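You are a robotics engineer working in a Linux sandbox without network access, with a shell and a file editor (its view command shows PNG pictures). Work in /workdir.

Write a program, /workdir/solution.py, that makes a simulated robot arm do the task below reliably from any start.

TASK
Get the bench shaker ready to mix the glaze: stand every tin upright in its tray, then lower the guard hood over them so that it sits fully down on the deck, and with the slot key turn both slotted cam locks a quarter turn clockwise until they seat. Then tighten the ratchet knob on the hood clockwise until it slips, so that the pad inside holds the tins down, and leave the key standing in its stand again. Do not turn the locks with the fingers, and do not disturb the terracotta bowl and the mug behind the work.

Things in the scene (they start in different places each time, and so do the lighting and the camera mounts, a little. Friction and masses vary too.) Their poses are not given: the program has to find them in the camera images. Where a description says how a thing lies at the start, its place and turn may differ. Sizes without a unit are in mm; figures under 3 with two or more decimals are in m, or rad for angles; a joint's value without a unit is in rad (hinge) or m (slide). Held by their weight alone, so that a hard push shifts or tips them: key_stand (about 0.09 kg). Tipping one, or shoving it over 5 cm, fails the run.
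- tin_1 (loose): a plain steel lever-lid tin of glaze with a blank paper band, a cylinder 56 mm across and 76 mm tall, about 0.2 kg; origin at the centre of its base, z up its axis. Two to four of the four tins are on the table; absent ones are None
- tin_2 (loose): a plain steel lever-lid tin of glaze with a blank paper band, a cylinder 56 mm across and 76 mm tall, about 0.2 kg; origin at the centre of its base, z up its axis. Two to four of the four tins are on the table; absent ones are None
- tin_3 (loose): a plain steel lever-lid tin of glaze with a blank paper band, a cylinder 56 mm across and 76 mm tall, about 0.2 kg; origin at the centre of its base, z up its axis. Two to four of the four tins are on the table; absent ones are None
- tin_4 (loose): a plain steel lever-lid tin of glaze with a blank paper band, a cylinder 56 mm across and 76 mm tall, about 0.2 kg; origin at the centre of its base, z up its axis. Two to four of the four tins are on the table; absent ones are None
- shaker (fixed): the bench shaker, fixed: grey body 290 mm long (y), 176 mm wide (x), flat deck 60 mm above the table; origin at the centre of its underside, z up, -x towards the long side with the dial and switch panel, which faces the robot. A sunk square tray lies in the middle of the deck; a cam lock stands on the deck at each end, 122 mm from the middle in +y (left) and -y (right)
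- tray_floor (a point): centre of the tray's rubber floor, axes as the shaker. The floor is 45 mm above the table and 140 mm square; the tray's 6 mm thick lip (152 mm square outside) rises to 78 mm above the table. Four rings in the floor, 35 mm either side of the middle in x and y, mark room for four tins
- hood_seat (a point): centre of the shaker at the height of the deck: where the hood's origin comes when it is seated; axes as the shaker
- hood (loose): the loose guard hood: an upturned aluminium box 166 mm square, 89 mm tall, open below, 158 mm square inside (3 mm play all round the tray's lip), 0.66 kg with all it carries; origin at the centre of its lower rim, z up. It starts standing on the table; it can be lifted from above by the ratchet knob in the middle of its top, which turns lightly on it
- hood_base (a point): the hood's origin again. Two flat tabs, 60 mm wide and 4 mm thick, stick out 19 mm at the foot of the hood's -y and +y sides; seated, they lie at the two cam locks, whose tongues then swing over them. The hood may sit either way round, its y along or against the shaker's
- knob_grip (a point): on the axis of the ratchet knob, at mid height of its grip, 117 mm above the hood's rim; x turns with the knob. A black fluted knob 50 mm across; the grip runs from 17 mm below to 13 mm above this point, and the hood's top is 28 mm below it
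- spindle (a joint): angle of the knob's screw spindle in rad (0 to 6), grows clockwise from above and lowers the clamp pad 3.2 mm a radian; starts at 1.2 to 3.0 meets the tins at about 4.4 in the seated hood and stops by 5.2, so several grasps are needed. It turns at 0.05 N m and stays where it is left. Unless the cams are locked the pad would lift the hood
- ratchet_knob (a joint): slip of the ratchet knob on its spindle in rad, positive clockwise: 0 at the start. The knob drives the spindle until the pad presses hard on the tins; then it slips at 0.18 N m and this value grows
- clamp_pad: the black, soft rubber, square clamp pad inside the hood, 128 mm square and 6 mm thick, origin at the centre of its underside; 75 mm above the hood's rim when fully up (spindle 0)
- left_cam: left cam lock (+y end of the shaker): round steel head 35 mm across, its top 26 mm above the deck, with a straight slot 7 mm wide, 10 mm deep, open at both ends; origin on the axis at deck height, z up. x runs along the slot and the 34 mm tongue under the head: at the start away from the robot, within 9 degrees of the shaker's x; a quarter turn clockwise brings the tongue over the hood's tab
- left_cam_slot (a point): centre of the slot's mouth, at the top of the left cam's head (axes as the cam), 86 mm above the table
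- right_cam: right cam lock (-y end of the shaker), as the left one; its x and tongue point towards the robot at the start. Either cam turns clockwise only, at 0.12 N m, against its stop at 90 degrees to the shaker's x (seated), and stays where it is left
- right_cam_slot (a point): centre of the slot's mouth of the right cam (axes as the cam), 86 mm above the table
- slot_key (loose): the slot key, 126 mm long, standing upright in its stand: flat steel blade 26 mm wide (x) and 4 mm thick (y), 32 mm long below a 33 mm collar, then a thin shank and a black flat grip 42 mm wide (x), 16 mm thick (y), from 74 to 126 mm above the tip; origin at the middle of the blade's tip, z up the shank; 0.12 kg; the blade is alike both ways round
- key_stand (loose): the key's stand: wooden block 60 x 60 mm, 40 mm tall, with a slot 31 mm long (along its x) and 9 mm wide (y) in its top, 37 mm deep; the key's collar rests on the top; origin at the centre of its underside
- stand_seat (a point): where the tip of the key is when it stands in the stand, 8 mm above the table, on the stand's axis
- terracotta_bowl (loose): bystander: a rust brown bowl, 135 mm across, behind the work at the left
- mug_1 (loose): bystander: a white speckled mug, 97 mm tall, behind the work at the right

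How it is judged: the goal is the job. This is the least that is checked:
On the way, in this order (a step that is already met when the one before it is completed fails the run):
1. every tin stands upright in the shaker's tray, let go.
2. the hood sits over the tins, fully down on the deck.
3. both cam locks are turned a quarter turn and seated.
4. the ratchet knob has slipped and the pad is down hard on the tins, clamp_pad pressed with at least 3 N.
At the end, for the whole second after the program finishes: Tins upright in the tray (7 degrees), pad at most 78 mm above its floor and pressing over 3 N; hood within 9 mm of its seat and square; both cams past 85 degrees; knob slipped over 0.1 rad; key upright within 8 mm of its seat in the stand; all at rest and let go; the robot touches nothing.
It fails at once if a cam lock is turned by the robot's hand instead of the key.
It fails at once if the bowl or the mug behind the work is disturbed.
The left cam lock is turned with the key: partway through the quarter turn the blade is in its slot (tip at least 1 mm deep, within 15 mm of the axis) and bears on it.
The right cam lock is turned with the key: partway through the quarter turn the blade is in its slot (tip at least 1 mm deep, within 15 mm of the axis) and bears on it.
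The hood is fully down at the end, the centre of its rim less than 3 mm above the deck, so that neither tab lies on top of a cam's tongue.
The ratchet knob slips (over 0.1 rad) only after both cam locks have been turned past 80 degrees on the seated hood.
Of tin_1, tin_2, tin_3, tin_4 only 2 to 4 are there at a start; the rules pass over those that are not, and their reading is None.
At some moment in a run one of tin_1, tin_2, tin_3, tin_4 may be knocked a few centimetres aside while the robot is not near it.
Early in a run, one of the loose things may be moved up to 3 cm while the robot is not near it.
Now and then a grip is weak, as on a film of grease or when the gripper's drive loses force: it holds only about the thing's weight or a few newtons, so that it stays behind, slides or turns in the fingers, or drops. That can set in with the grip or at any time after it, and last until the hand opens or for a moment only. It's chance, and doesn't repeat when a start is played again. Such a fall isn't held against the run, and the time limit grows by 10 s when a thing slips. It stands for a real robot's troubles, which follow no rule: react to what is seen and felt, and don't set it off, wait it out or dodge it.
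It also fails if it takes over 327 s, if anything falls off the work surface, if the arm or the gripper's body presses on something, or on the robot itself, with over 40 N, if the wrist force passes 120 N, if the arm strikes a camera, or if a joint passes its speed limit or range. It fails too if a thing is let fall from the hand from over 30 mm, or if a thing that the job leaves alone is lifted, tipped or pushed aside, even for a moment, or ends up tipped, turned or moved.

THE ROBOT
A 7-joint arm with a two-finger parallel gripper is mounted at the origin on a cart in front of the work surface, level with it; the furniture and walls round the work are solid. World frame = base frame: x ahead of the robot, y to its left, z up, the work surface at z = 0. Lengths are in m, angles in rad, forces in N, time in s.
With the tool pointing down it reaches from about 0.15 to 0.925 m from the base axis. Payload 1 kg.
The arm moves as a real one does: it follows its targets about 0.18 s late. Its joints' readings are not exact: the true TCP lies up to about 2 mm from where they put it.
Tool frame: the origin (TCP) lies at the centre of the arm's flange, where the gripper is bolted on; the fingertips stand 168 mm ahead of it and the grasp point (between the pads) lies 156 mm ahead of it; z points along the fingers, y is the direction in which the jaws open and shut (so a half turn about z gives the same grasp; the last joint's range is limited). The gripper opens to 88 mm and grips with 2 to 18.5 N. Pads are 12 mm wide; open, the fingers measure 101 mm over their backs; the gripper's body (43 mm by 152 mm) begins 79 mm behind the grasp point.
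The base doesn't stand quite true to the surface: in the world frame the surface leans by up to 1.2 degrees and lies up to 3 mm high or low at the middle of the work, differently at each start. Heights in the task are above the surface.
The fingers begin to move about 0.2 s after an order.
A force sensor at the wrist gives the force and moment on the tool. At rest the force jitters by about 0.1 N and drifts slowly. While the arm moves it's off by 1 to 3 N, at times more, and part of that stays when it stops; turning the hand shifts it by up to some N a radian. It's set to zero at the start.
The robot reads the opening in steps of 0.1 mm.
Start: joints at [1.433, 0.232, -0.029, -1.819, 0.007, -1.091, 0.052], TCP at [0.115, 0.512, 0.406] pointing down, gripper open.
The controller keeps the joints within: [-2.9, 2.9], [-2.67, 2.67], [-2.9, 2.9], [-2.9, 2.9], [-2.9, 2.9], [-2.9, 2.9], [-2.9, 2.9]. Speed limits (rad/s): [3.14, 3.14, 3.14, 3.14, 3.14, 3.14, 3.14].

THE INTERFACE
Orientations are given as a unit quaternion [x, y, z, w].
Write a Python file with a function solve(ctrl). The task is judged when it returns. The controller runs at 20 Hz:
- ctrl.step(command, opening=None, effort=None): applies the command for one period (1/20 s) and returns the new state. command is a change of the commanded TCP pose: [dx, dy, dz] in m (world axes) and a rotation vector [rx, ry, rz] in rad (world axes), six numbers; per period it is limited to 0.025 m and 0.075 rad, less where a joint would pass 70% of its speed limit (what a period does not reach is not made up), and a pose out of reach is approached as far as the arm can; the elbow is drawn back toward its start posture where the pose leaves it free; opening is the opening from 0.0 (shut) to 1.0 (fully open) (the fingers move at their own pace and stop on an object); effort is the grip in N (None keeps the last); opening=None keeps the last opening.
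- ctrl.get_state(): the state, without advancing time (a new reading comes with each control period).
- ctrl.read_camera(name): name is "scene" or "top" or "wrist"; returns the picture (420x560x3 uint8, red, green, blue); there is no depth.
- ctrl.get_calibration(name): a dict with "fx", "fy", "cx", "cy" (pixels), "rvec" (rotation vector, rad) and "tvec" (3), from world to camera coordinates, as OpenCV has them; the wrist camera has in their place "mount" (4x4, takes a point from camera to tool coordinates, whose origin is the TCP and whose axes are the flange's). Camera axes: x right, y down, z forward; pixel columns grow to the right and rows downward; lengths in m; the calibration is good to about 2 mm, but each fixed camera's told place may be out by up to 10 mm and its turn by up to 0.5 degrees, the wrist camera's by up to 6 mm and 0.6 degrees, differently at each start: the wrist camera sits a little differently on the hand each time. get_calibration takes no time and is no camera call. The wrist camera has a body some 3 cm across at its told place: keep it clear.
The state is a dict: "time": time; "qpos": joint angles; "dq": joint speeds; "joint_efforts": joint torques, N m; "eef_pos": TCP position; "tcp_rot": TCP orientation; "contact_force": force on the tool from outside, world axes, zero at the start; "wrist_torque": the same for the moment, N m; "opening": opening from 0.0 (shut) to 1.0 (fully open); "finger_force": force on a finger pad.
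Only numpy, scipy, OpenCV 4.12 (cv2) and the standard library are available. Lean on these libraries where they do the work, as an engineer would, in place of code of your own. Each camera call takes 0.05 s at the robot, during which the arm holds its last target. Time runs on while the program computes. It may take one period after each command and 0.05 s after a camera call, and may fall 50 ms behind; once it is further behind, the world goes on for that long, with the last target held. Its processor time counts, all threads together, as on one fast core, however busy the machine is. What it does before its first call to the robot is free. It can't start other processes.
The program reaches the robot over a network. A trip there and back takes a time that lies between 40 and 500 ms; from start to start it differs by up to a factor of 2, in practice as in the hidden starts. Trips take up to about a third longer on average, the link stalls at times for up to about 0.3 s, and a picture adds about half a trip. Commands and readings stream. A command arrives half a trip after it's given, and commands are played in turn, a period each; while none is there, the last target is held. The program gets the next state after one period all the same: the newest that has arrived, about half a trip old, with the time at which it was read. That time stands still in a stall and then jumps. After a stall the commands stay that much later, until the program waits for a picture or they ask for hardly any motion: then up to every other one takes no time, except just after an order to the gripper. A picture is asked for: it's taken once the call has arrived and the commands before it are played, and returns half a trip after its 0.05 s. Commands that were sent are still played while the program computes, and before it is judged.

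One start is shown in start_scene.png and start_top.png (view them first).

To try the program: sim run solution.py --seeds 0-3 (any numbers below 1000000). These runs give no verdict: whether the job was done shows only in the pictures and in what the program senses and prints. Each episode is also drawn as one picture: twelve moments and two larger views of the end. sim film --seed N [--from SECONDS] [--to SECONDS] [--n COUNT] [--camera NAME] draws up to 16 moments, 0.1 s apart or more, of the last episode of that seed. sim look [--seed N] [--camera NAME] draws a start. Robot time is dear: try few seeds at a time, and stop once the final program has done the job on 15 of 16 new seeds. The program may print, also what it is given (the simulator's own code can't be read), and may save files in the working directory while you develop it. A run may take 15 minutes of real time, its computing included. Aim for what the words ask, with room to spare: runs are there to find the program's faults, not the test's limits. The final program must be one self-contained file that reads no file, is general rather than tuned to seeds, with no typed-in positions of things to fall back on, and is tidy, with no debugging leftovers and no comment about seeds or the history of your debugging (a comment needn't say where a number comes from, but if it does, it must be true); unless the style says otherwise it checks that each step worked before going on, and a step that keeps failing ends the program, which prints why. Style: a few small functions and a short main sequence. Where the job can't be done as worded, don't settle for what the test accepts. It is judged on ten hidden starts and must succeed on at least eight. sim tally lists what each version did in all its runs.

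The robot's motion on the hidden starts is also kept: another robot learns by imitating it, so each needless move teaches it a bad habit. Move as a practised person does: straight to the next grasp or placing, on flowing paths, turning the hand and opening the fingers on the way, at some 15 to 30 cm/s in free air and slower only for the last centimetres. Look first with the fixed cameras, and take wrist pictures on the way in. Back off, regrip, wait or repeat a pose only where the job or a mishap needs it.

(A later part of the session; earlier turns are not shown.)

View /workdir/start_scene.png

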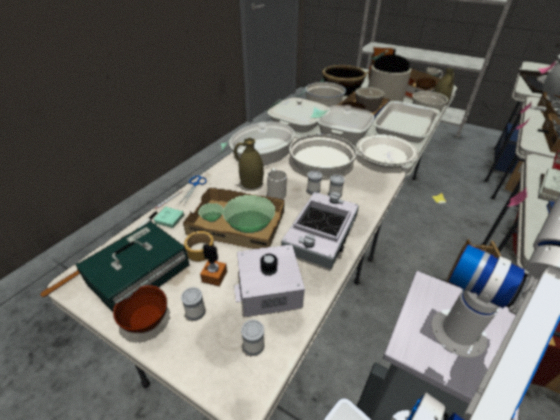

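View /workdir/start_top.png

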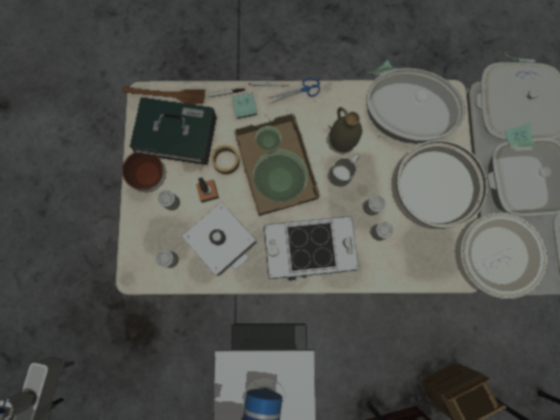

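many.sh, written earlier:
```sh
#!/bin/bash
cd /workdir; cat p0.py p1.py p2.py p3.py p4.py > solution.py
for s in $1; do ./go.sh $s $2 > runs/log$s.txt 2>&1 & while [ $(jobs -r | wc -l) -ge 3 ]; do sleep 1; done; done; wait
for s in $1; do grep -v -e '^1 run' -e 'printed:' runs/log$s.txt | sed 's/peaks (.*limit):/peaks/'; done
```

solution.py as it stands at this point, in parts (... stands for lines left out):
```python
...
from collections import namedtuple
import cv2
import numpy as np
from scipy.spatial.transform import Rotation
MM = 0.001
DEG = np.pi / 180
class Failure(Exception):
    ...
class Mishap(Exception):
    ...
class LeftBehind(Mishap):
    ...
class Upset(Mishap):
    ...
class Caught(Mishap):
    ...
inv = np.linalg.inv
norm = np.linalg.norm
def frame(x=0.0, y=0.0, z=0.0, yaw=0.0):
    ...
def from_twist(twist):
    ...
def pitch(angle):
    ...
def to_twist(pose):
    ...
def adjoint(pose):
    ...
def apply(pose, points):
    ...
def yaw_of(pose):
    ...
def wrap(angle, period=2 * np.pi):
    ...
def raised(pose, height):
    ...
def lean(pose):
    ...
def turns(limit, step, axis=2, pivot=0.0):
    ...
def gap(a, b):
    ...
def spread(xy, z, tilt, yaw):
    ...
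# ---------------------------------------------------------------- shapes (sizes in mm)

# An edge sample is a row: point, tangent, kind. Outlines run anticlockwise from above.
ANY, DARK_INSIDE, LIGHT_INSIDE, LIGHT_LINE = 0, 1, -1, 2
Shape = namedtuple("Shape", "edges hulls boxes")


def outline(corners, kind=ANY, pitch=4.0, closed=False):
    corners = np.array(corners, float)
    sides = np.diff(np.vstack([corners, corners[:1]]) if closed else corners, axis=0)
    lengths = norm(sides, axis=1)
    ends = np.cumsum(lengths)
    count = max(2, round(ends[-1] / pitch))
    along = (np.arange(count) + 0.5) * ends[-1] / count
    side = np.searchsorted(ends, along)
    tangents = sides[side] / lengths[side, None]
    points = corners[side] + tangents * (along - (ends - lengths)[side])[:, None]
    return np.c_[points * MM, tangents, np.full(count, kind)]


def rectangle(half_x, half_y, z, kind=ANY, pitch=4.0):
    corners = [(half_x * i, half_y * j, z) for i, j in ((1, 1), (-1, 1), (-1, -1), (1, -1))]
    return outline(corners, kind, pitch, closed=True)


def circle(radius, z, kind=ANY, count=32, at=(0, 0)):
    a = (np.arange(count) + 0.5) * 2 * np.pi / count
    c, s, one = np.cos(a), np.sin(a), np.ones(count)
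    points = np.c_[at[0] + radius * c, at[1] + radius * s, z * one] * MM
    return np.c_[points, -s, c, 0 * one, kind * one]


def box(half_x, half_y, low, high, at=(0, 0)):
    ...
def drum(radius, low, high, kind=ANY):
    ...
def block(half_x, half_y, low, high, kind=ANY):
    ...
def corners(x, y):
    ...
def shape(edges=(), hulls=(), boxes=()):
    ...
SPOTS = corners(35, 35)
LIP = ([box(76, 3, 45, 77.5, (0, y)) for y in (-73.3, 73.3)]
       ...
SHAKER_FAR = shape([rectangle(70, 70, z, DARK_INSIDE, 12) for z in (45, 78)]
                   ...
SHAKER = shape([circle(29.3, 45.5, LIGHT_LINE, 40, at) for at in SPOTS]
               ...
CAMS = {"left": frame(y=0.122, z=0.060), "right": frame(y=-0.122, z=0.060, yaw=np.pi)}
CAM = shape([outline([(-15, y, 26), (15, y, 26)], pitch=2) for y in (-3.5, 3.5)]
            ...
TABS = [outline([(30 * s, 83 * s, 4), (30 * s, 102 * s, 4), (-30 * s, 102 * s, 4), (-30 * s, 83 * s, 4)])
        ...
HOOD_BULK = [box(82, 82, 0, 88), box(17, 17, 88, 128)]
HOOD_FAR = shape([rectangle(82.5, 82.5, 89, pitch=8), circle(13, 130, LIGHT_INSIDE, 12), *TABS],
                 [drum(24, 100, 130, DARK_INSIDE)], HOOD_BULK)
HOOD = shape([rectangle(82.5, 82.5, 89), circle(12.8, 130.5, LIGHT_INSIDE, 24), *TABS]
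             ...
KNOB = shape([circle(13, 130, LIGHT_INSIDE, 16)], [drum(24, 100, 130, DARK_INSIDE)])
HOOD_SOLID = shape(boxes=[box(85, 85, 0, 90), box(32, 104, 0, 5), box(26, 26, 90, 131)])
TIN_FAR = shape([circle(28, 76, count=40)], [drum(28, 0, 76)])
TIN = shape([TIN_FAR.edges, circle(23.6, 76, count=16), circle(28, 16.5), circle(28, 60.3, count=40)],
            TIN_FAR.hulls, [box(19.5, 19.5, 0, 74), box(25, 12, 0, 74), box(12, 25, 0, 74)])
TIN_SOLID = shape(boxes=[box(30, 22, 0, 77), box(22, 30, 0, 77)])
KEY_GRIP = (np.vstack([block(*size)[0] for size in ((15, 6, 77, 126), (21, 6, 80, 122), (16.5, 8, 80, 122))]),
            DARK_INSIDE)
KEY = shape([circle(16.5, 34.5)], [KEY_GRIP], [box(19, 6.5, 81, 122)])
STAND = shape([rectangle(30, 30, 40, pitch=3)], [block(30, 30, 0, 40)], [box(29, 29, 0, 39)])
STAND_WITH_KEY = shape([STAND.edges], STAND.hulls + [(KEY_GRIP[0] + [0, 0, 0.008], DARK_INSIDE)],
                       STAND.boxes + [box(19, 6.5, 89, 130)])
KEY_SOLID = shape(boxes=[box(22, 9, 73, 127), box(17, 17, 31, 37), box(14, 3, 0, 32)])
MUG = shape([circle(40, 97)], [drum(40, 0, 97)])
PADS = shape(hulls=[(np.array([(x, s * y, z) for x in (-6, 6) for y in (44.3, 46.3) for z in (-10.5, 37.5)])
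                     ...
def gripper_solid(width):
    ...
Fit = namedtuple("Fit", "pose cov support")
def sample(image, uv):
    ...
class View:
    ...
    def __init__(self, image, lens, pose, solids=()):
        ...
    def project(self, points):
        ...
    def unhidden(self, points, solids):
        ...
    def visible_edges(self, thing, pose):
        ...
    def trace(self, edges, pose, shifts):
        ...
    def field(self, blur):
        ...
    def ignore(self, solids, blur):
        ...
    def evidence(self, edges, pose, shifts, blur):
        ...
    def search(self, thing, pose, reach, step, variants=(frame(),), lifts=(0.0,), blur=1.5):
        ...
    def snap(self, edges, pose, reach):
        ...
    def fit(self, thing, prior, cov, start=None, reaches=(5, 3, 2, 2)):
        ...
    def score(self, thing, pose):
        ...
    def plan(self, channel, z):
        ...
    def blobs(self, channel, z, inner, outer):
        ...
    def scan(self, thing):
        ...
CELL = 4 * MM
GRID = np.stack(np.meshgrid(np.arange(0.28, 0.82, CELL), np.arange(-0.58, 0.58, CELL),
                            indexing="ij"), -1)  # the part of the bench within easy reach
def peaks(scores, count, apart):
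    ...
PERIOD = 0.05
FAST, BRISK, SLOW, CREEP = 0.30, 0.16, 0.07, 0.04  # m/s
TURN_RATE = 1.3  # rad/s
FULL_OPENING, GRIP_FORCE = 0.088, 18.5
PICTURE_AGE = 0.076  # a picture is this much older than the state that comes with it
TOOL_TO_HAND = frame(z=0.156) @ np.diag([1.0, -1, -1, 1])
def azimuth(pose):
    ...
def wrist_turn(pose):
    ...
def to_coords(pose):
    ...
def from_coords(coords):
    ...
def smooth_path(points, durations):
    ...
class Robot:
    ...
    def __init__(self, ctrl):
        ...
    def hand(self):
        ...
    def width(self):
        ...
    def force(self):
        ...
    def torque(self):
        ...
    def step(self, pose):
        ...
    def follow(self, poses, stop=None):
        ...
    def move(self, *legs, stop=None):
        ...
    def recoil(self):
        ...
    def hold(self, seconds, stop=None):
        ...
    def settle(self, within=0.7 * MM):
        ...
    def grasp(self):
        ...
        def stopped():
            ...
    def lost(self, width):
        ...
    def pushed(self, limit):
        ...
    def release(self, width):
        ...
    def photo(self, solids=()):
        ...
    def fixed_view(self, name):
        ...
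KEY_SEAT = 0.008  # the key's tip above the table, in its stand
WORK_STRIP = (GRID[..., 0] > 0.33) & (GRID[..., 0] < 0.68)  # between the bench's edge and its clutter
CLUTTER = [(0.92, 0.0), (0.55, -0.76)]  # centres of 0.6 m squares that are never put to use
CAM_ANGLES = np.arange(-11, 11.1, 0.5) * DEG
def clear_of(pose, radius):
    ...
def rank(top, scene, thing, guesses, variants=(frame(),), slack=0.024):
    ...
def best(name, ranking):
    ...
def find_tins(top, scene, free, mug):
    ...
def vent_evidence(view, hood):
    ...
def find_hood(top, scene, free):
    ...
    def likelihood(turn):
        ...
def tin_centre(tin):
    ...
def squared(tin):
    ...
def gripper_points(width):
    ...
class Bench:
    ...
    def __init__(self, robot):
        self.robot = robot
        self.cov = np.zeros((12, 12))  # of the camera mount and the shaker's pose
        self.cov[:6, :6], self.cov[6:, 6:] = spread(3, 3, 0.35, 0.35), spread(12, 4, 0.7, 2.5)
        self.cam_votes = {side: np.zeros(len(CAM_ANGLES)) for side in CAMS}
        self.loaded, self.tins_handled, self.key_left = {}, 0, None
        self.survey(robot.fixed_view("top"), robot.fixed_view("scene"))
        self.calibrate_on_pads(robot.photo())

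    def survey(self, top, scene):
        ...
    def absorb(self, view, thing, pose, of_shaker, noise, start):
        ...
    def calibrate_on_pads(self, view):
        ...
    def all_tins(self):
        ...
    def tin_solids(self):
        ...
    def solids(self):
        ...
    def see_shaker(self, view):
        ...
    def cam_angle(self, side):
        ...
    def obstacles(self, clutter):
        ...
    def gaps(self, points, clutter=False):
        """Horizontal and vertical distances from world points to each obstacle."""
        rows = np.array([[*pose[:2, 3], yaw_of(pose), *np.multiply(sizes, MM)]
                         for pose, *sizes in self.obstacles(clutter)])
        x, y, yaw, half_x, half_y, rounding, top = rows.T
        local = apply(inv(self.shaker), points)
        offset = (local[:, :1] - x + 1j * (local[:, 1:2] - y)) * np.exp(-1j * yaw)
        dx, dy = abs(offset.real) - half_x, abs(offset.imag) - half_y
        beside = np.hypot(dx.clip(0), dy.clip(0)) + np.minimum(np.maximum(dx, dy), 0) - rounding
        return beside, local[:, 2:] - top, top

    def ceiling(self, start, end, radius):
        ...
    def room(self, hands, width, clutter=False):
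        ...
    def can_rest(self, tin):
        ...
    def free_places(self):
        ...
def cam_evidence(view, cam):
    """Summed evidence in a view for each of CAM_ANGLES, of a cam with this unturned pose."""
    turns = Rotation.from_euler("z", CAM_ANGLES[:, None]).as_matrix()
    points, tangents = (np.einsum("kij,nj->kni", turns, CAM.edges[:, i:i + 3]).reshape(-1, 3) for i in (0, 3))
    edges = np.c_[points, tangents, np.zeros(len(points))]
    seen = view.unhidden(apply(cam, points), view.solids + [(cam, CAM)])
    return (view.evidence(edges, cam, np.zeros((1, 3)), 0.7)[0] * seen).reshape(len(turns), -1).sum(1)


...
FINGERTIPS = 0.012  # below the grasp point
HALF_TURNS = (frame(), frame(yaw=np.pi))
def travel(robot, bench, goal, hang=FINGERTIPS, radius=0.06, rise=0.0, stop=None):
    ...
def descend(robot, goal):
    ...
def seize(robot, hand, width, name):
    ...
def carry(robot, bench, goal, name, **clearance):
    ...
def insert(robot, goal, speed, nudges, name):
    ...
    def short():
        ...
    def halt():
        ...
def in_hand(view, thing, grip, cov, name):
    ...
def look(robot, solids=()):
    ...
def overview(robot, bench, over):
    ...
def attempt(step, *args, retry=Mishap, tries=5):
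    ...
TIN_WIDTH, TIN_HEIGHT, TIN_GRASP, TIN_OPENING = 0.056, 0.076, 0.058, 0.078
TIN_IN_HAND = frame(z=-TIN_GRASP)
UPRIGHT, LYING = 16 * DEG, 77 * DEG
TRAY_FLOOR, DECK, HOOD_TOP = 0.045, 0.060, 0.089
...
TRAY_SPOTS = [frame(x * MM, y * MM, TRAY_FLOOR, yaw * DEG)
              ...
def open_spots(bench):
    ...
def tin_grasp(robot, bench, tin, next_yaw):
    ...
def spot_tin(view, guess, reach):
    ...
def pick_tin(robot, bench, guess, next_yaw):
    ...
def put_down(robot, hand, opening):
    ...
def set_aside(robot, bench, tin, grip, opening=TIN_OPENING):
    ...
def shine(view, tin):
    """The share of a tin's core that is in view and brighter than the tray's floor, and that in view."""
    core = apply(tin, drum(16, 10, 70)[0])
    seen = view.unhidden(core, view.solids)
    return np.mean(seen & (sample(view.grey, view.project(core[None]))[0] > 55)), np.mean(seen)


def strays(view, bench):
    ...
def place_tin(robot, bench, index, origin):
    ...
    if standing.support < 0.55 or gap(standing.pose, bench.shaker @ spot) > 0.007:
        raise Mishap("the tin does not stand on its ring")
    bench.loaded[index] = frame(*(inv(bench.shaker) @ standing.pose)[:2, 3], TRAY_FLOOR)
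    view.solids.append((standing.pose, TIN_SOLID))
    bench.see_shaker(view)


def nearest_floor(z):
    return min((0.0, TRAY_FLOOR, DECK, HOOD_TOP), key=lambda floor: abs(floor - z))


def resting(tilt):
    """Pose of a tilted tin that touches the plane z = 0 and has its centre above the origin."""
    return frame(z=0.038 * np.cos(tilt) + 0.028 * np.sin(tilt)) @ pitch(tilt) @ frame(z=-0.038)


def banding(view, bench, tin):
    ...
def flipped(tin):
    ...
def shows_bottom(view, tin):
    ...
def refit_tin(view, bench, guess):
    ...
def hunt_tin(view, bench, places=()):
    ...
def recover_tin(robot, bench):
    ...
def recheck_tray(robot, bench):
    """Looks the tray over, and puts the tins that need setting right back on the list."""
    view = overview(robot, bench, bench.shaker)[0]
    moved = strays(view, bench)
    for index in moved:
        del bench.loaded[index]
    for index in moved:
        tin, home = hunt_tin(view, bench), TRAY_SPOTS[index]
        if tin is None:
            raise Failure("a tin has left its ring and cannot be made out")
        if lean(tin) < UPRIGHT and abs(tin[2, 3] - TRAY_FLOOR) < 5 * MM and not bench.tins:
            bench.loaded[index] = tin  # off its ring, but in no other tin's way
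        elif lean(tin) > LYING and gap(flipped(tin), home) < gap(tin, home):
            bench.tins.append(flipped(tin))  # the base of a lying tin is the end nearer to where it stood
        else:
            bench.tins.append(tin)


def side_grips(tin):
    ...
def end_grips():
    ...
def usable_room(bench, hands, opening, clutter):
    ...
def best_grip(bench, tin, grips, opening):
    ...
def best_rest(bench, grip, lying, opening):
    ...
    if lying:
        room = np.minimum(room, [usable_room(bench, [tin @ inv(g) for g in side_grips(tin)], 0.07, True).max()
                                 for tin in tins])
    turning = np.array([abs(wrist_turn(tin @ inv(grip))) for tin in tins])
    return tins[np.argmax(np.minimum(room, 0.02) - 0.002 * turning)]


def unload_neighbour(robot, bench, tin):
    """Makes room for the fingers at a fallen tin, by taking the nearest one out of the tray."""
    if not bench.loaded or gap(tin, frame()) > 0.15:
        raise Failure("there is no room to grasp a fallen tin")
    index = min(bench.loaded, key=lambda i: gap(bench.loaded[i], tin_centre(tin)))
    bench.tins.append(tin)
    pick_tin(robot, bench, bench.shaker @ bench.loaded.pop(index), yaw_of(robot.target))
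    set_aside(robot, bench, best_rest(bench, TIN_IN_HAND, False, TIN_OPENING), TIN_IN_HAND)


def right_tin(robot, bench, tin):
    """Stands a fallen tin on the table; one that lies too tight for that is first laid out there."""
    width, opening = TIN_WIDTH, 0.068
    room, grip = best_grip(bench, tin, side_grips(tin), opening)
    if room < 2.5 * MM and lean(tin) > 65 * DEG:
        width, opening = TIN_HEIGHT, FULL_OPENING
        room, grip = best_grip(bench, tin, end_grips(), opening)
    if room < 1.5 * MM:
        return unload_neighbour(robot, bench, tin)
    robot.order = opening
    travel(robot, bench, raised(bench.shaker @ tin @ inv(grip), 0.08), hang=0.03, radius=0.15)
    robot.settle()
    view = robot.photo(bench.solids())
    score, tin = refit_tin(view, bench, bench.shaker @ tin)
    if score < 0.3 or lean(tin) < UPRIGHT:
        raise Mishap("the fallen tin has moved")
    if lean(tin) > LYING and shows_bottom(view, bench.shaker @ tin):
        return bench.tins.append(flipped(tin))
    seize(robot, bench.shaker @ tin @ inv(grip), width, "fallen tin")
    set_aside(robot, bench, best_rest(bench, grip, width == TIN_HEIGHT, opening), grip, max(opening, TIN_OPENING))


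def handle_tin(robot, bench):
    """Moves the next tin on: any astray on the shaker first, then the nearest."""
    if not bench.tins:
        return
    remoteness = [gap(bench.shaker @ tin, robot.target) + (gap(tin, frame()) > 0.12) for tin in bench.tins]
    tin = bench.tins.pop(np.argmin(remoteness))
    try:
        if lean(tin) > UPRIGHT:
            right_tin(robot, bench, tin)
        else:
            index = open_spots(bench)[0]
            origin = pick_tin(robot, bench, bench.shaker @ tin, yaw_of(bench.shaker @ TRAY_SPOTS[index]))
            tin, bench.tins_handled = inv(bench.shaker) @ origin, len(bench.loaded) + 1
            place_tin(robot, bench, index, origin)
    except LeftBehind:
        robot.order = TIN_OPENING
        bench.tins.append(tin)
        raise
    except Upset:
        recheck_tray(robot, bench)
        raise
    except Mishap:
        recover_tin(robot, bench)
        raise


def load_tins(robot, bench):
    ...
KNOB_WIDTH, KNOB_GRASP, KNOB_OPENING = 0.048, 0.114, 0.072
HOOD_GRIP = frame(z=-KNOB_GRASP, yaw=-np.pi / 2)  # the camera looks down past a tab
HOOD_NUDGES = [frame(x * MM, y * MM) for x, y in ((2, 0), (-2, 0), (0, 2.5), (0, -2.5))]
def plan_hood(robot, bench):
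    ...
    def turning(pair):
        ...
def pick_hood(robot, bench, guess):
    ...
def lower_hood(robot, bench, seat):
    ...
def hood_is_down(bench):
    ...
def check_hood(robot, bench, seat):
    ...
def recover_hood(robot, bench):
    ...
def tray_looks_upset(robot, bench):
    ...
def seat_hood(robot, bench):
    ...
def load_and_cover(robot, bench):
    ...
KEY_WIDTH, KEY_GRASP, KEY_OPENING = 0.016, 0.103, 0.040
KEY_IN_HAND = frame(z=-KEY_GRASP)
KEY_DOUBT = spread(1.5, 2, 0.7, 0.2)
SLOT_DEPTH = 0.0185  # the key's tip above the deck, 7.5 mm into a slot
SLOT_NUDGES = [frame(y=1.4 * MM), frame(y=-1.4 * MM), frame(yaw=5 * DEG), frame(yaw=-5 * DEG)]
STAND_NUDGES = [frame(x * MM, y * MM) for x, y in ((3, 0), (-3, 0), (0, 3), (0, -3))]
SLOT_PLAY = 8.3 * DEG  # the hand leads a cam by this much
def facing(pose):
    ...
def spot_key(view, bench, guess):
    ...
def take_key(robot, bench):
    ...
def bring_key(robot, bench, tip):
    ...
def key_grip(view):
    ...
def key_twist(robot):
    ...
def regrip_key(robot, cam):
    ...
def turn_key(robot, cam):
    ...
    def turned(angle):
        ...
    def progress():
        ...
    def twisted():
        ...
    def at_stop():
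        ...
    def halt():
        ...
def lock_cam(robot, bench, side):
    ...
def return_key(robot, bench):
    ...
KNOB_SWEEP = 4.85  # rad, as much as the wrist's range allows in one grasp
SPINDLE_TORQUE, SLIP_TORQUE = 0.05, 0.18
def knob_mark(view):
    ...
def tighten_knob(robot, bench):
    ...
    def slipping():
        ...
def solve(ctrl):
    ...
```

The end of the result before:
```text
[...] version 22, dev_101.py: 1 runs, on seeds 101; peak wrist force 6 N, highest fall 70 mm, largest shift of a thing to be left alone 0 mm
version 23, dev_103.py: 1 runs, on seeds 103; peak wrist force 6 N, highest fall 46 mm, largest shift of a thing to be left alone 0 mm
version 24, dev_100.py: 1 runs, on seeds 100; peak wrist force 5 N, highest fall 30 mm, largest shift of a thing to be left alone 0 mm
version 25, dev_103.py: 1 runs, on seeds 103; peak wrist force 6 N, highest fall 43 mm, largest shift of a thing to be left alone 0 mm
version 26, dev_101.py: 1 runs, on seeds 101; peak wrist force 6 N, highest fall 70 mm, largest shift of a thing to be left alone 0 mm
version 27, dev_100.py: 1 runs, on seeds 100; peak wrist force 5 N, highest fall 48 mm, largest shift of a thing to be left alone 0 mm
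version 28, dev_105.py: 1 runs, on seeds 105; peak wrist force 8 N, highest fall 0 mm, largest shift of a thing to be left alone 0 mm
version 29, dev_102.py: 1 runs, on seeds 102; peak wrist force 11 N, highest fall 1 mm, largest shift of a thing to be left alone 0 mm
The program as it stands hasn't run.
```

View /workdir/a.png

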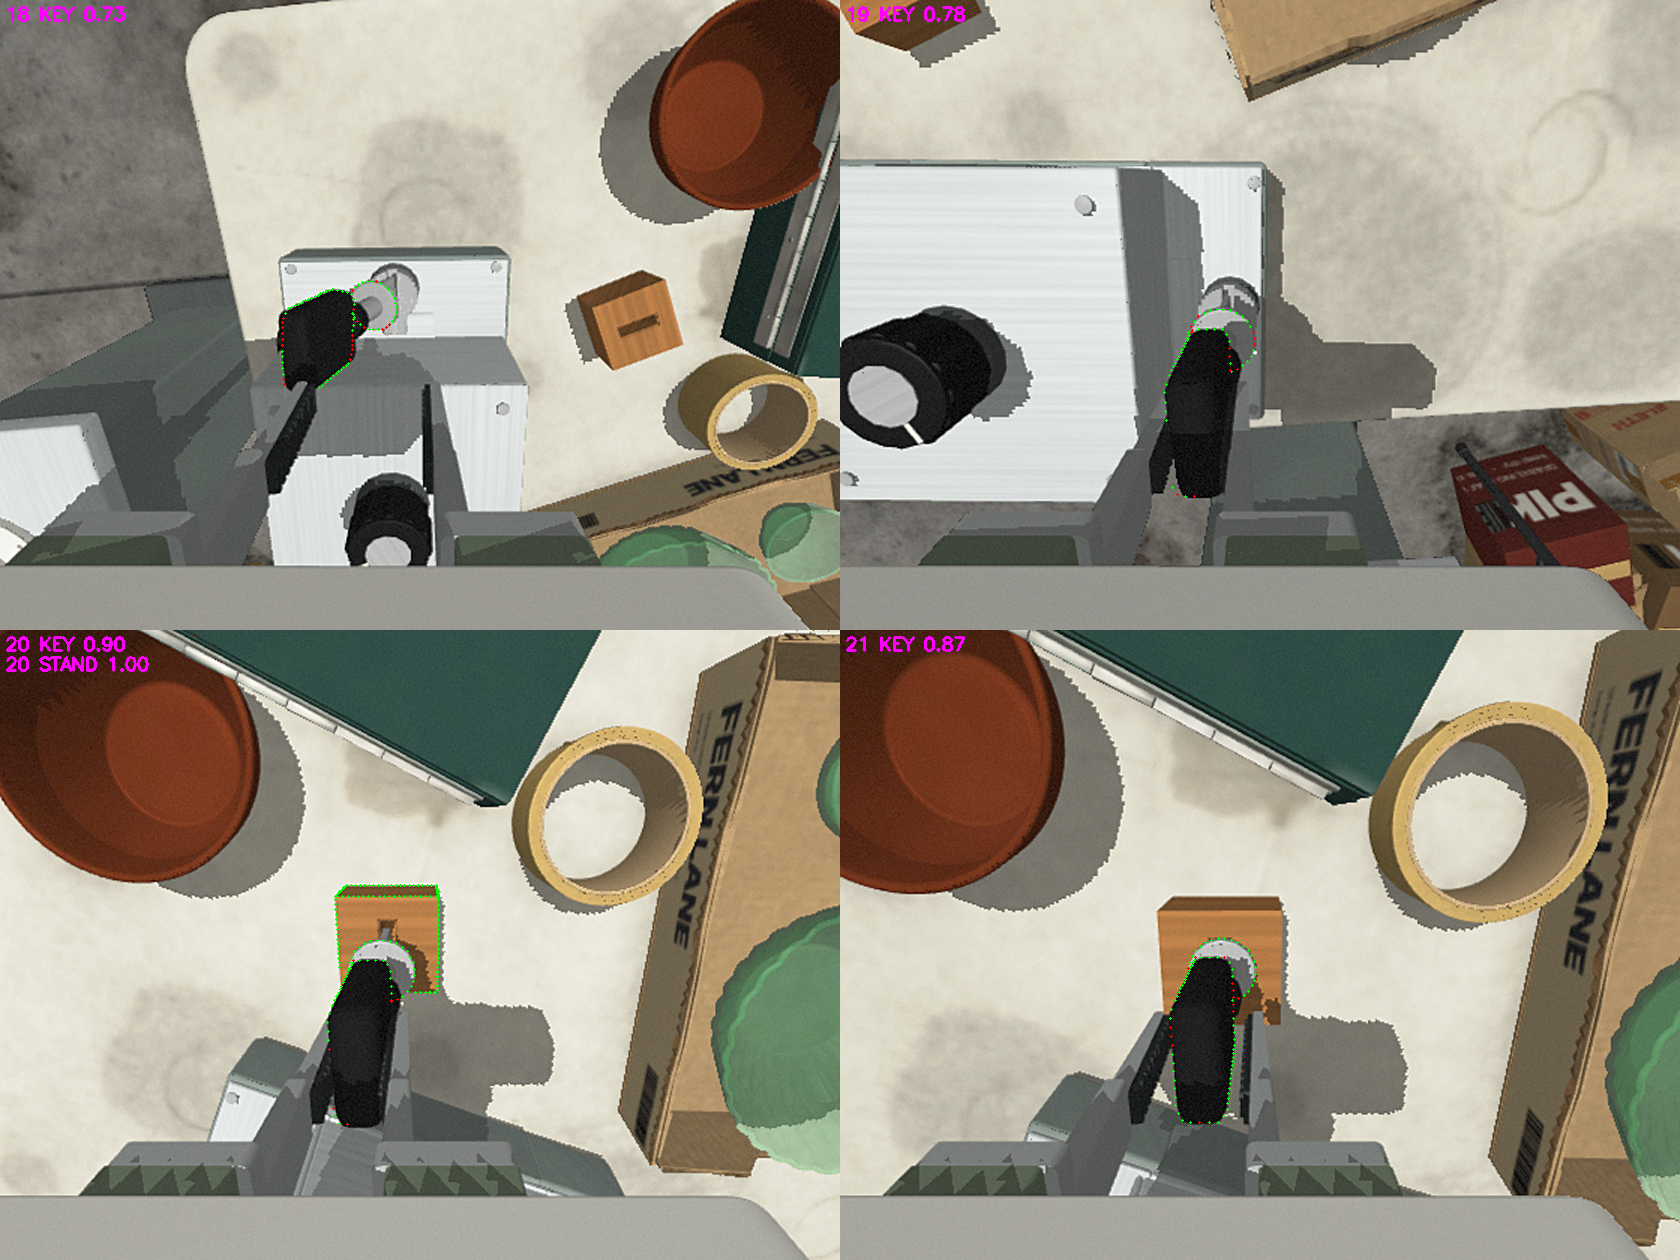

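```bash
cd /workdir && python3 - <<'E'
p=open('p0.py').read()
a=p.index('def outline'); b=p.index('def circle')
p=p[:a]+'''def outline(vertices, kind=ANY, spacing=4.0, closed=False):
    vertices = np.array(vertices, float)
    sides = np.diff(np.vstack([vertices, vertices[:1]]) if closed else vertices, axis=0)
    lengths = norm(sides, axis=1)
    ends = np.cumsum(lengths)
    count = max(2, round(ends[-1] / spacing))
    along = (np.arange(count) + 0.5) * ends[-1] / count
    side = np.searchsorted(ends, along)
    tangents = sides[side] / lengths[side, None]
    points = vertices[side] + tangents * (along - (ends - lengths)[side])[:, None]
    return np.c_[points * MM, tangents, np.full(count, kind)]


def rectangle(half_x, half_y, z, kind=ANY, spacing=4.0):
    vertices = [(half_x * i, half_y * j, z) for i, j in ((1, 1), (-1, 1), (-1, -1), (1, -1))]
    return outline(vertices, kind, spacing, closed=True)


'''+p[b:]
open('p0.py','w').write(p)
p=open('p1.py').read().replace('pitch=','spacing='); open('p1.py','w').write(p)
p=open('p3.py').read()
p=p.replace('turns = Rotation.from_euler','rotations = Rotation.from_euler').replace('''    points, tangents = (np.einsum("kij,nj->kni", turns, CAM.edges[:, i:i + 3]).reshape(-1, 3) for i in (0, 3))''','''    points, tangents = (np.einsum("kij,nj->kni", rotations, part).reshape(-1, 3)
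                        for part in (CAM.edges[:, :3], CAM.edges[:, 3:6]))''').replace('reshape(len(turns), -1)','reshape(len(rotations), -1)')
p=p.replace('''"""Horizontal and vertical distances from world points to each obstacle."""''','''"""Horizontal and vertical distances from world points to each obstacle, and the obstacles' tops."""''')
p=p.replace('''        self.loaded, self.tins_handled, self.key_left = {}, 0, None
''','''        self.loaded = {}  # the tins in the tray, by ring; self.tins lists the others
        self.tins_handled = 0
        self.key_left = None  # where the key stays if it fails to come along
''')
open('p3.py','w').write(p)
p=open('p4.py').read()
p=p.replace('''        return unload_neighbour(robot, bench, tin)
''','''        unload_neighbour(robot, bench, tin)
        return
''').replace('''        return bench.tins.append(flipped(tin))
''','''        bench.tins.append(flipped(tin))
        return
''')
p=p.replace('''    set_aside(robot, bench, best_rest(bench, grip, width == TIN_HEIGHT, opening), grip, max(opening, TIN_OPENING))''','''    rest = best_rest(bench, grip, width == TIN_HEIGHT, opening)
    set_aside(robot, bench, rest, grip, max(opening, TIN_OPENING))''')
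p=p.replace('''"""The share of a tin's core that is in view and brighter than the tray's floor, and that in view."""''','''"""Two shares of a tin's core: the one seen brighter than the tray's floor, and the one in view."""''')
p=p.replace('''def resting(tilt):''','''def resting(tilt):''')
p=p.replace('''def nearest_floor(z):''','''# ---------------------------------------------------------------- tins that were dropped or knocked

def nearest_floor(z):''').replace('''def handle_tin(robot''','''# ---------------------------------------------------------------- loading the tray

def handle_tin(robot''')
open('p4.py','w').write(p)
E
cat p0.py p1.py p2.py p3.py p4.py > solution.py
python3 - <<'E'
import ast,re,collections
s=open('/workdir/solution.py').read(); t=ast.parse(s)
names=set()
for n in ast.walk(t):
    if isinstance(n,(ast.FunctionDef,ast.ClassDef)): names.add(n.name)
    if isinstance(n,ast.Name) and isinstance(n.ctx,ast.Store): names.add(n.id)
    if isinstance(n,ast.arg): names.add(n.arg)
print([n for n in names if len(re.findall(r'\b'+n+r'\b',s))<2]); print(max(map(len,s.splitlines())),len(s.splitlines()))
E
python3 -m pyflakes solution.py 2>&1 | head; ./many.sh "200 201 202 203 204 205"
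```

```text
[]
113 1527
seed 200: ran (77.33 s, 0.67 s of it while the program computed)
  peaks {'wrist_N': 7.59, 'joint_speed': 0.55}
    [ 54.1|20] turn: start 0.5 bite -9.0 -11.9 end -99.4 tq run/max 0.15 0.42 dFz 3.3
    [ 61.1|21] turn: start -4.5 bite -14.4 -17.4 end -99.6 tq run/max 0.13 0.37 dFz 4.2
    weak: [] 0 cams {'left': (0.5, 126.6, 93.5), 'right': (-4.5, 185.9, 111.1)}
seed 200 drawn, picture: /workdir/pics/film_70_200.png
seed 201: ran (109.28 s, 1.68 s of it while the program computed)
  peaks {'wrist_N': 7.73, 'joint_speed': 0.53}
    [ 26.4|8] hunt_tin [43.0, -37.0, 88.0, 56, -66]
    [ 26.4|8] handle_tin: a tin in the tray has been knocked
    [ 26.4|8] best_grip [np.float64(0.008964657166078985), [-6.0, 0.0, -16.0, 30, 0]]
    [ 30.1|9] best_rest [536.0, -344.0, 30.0, 1, -58]
    [ 58.6|16] handle_tin: the tin slipped from the fingers
    [ 85.9|25] turn: start -1.5 bite -12.0 -14.9 end -99.3 tq run/max 0.14 0.33 dFz 3.5
    [ 93.1|26] turn: start 0.5 bite -7.1 -9.9 end -99.4 tq run/max 0.14 0.37 dFz 4.1
    weak: [(58.0, 13.8), (58.1, 6.2), (58.1, 5.7)] 10 cams {'left': (-1.5, 111.4, 76.0), 'right': (0.5, 153.1, 122.6)}
seed 201 drawn, picture: /workdir/pics/film_71_201.png
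seed 202: ran (67.18 s, 0.51 s of it while the program computed)
  peaks {'wrist_N': 7.73, 'joint_speed': 0.54}
    [ 44.0|17] turn: start -3.0 bite -9.7 -12.5 end -99.4 tq run/max 0.14 0.39 dFz 4.5
    [ 51.1|18] turn: start 1.0 bite -8.4 -11.4 end -99.6 tq run/max 0.15 0.43 dFz 5.7
    weak: [] 0 cams {'left': (-3.0, 129.0, 79.4), 'right': (1.0, 126.3, 94.8)}
seed 202 drawn, picture: /workdir/pics/film_72_202.png
seed 203: ran (88.62 s, 1.86 s of it while the program computed)
  peaks {'wrist_N': 7.78, 'joint_speed': 0.53}
    [ 32.4|11] hunt_tin [-14.0, -38.0, 83.0, 0, -122]
    [ 32.4|11] handle_tin: a tin in the tray has been knocked
    [ 65.2|23] turn: start -4.0 bite -11.6 -14.4 end -99.2 tq run/max 0.17 0.43 dFz 4.1
    [ 72.4|24] turn: start -0.5 bite -8.1 -10.8 end -99.5 tq run/max 0.16 0.45 dFz 4.5
    weak: [] 0 cams {'left': (-4.0, 109.4, 64.8), 'right': (-0.5, 83.1, 65.5)}
seed 203 drawn, picture: /workdir/pics/film_73_203.png
seed 204: ran (70.19 s, 0.85 s of it while the program computed)
  peaks {'wrist_N': 7.74, 'joint_speed': 0.54}
    [ 47.5|17] turn: start -2.5 bite -10.1 -12.9 end -99.4 tq run/max 0.13 0.34 dFz 3.3
    [ 54.5|18] turn: start -6.0 bite -13.6 -16.3 end -99.4 tq run/max 0.14 0.32 dFz 3.8
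    weak: [] 0 cams {'left': (-2.5, 82.9, 49.2), 'right': (-6.0, 100.1, 56.5)}
seed 204 drawn, picture: /workdir/pics/film_74_204.png
seed 205: ran (78.49 s, 0.69 s of it while the program computed)
  peaks {'wrist_N': 7.75, 'joint_speed': 0.55}
    [ 55.2|20] turn: start -3.5 bite -11.1 -13.1 end -100.0 tq run/max 0.14 0.47 dFz 4.3
    [ 62.6|21] turn: start 1.5 bite -6.1 -8.9 end -99.6 tq run/max 0.15 0.35 dFz 4.6
    weak: [] 0 cams {'left': (-3.5, 142.8, 107.5), 'right': (1.5, 126.8, 86.4)}
seed 205 drawn, picture: /workdir/pics/film_75_205.png
```

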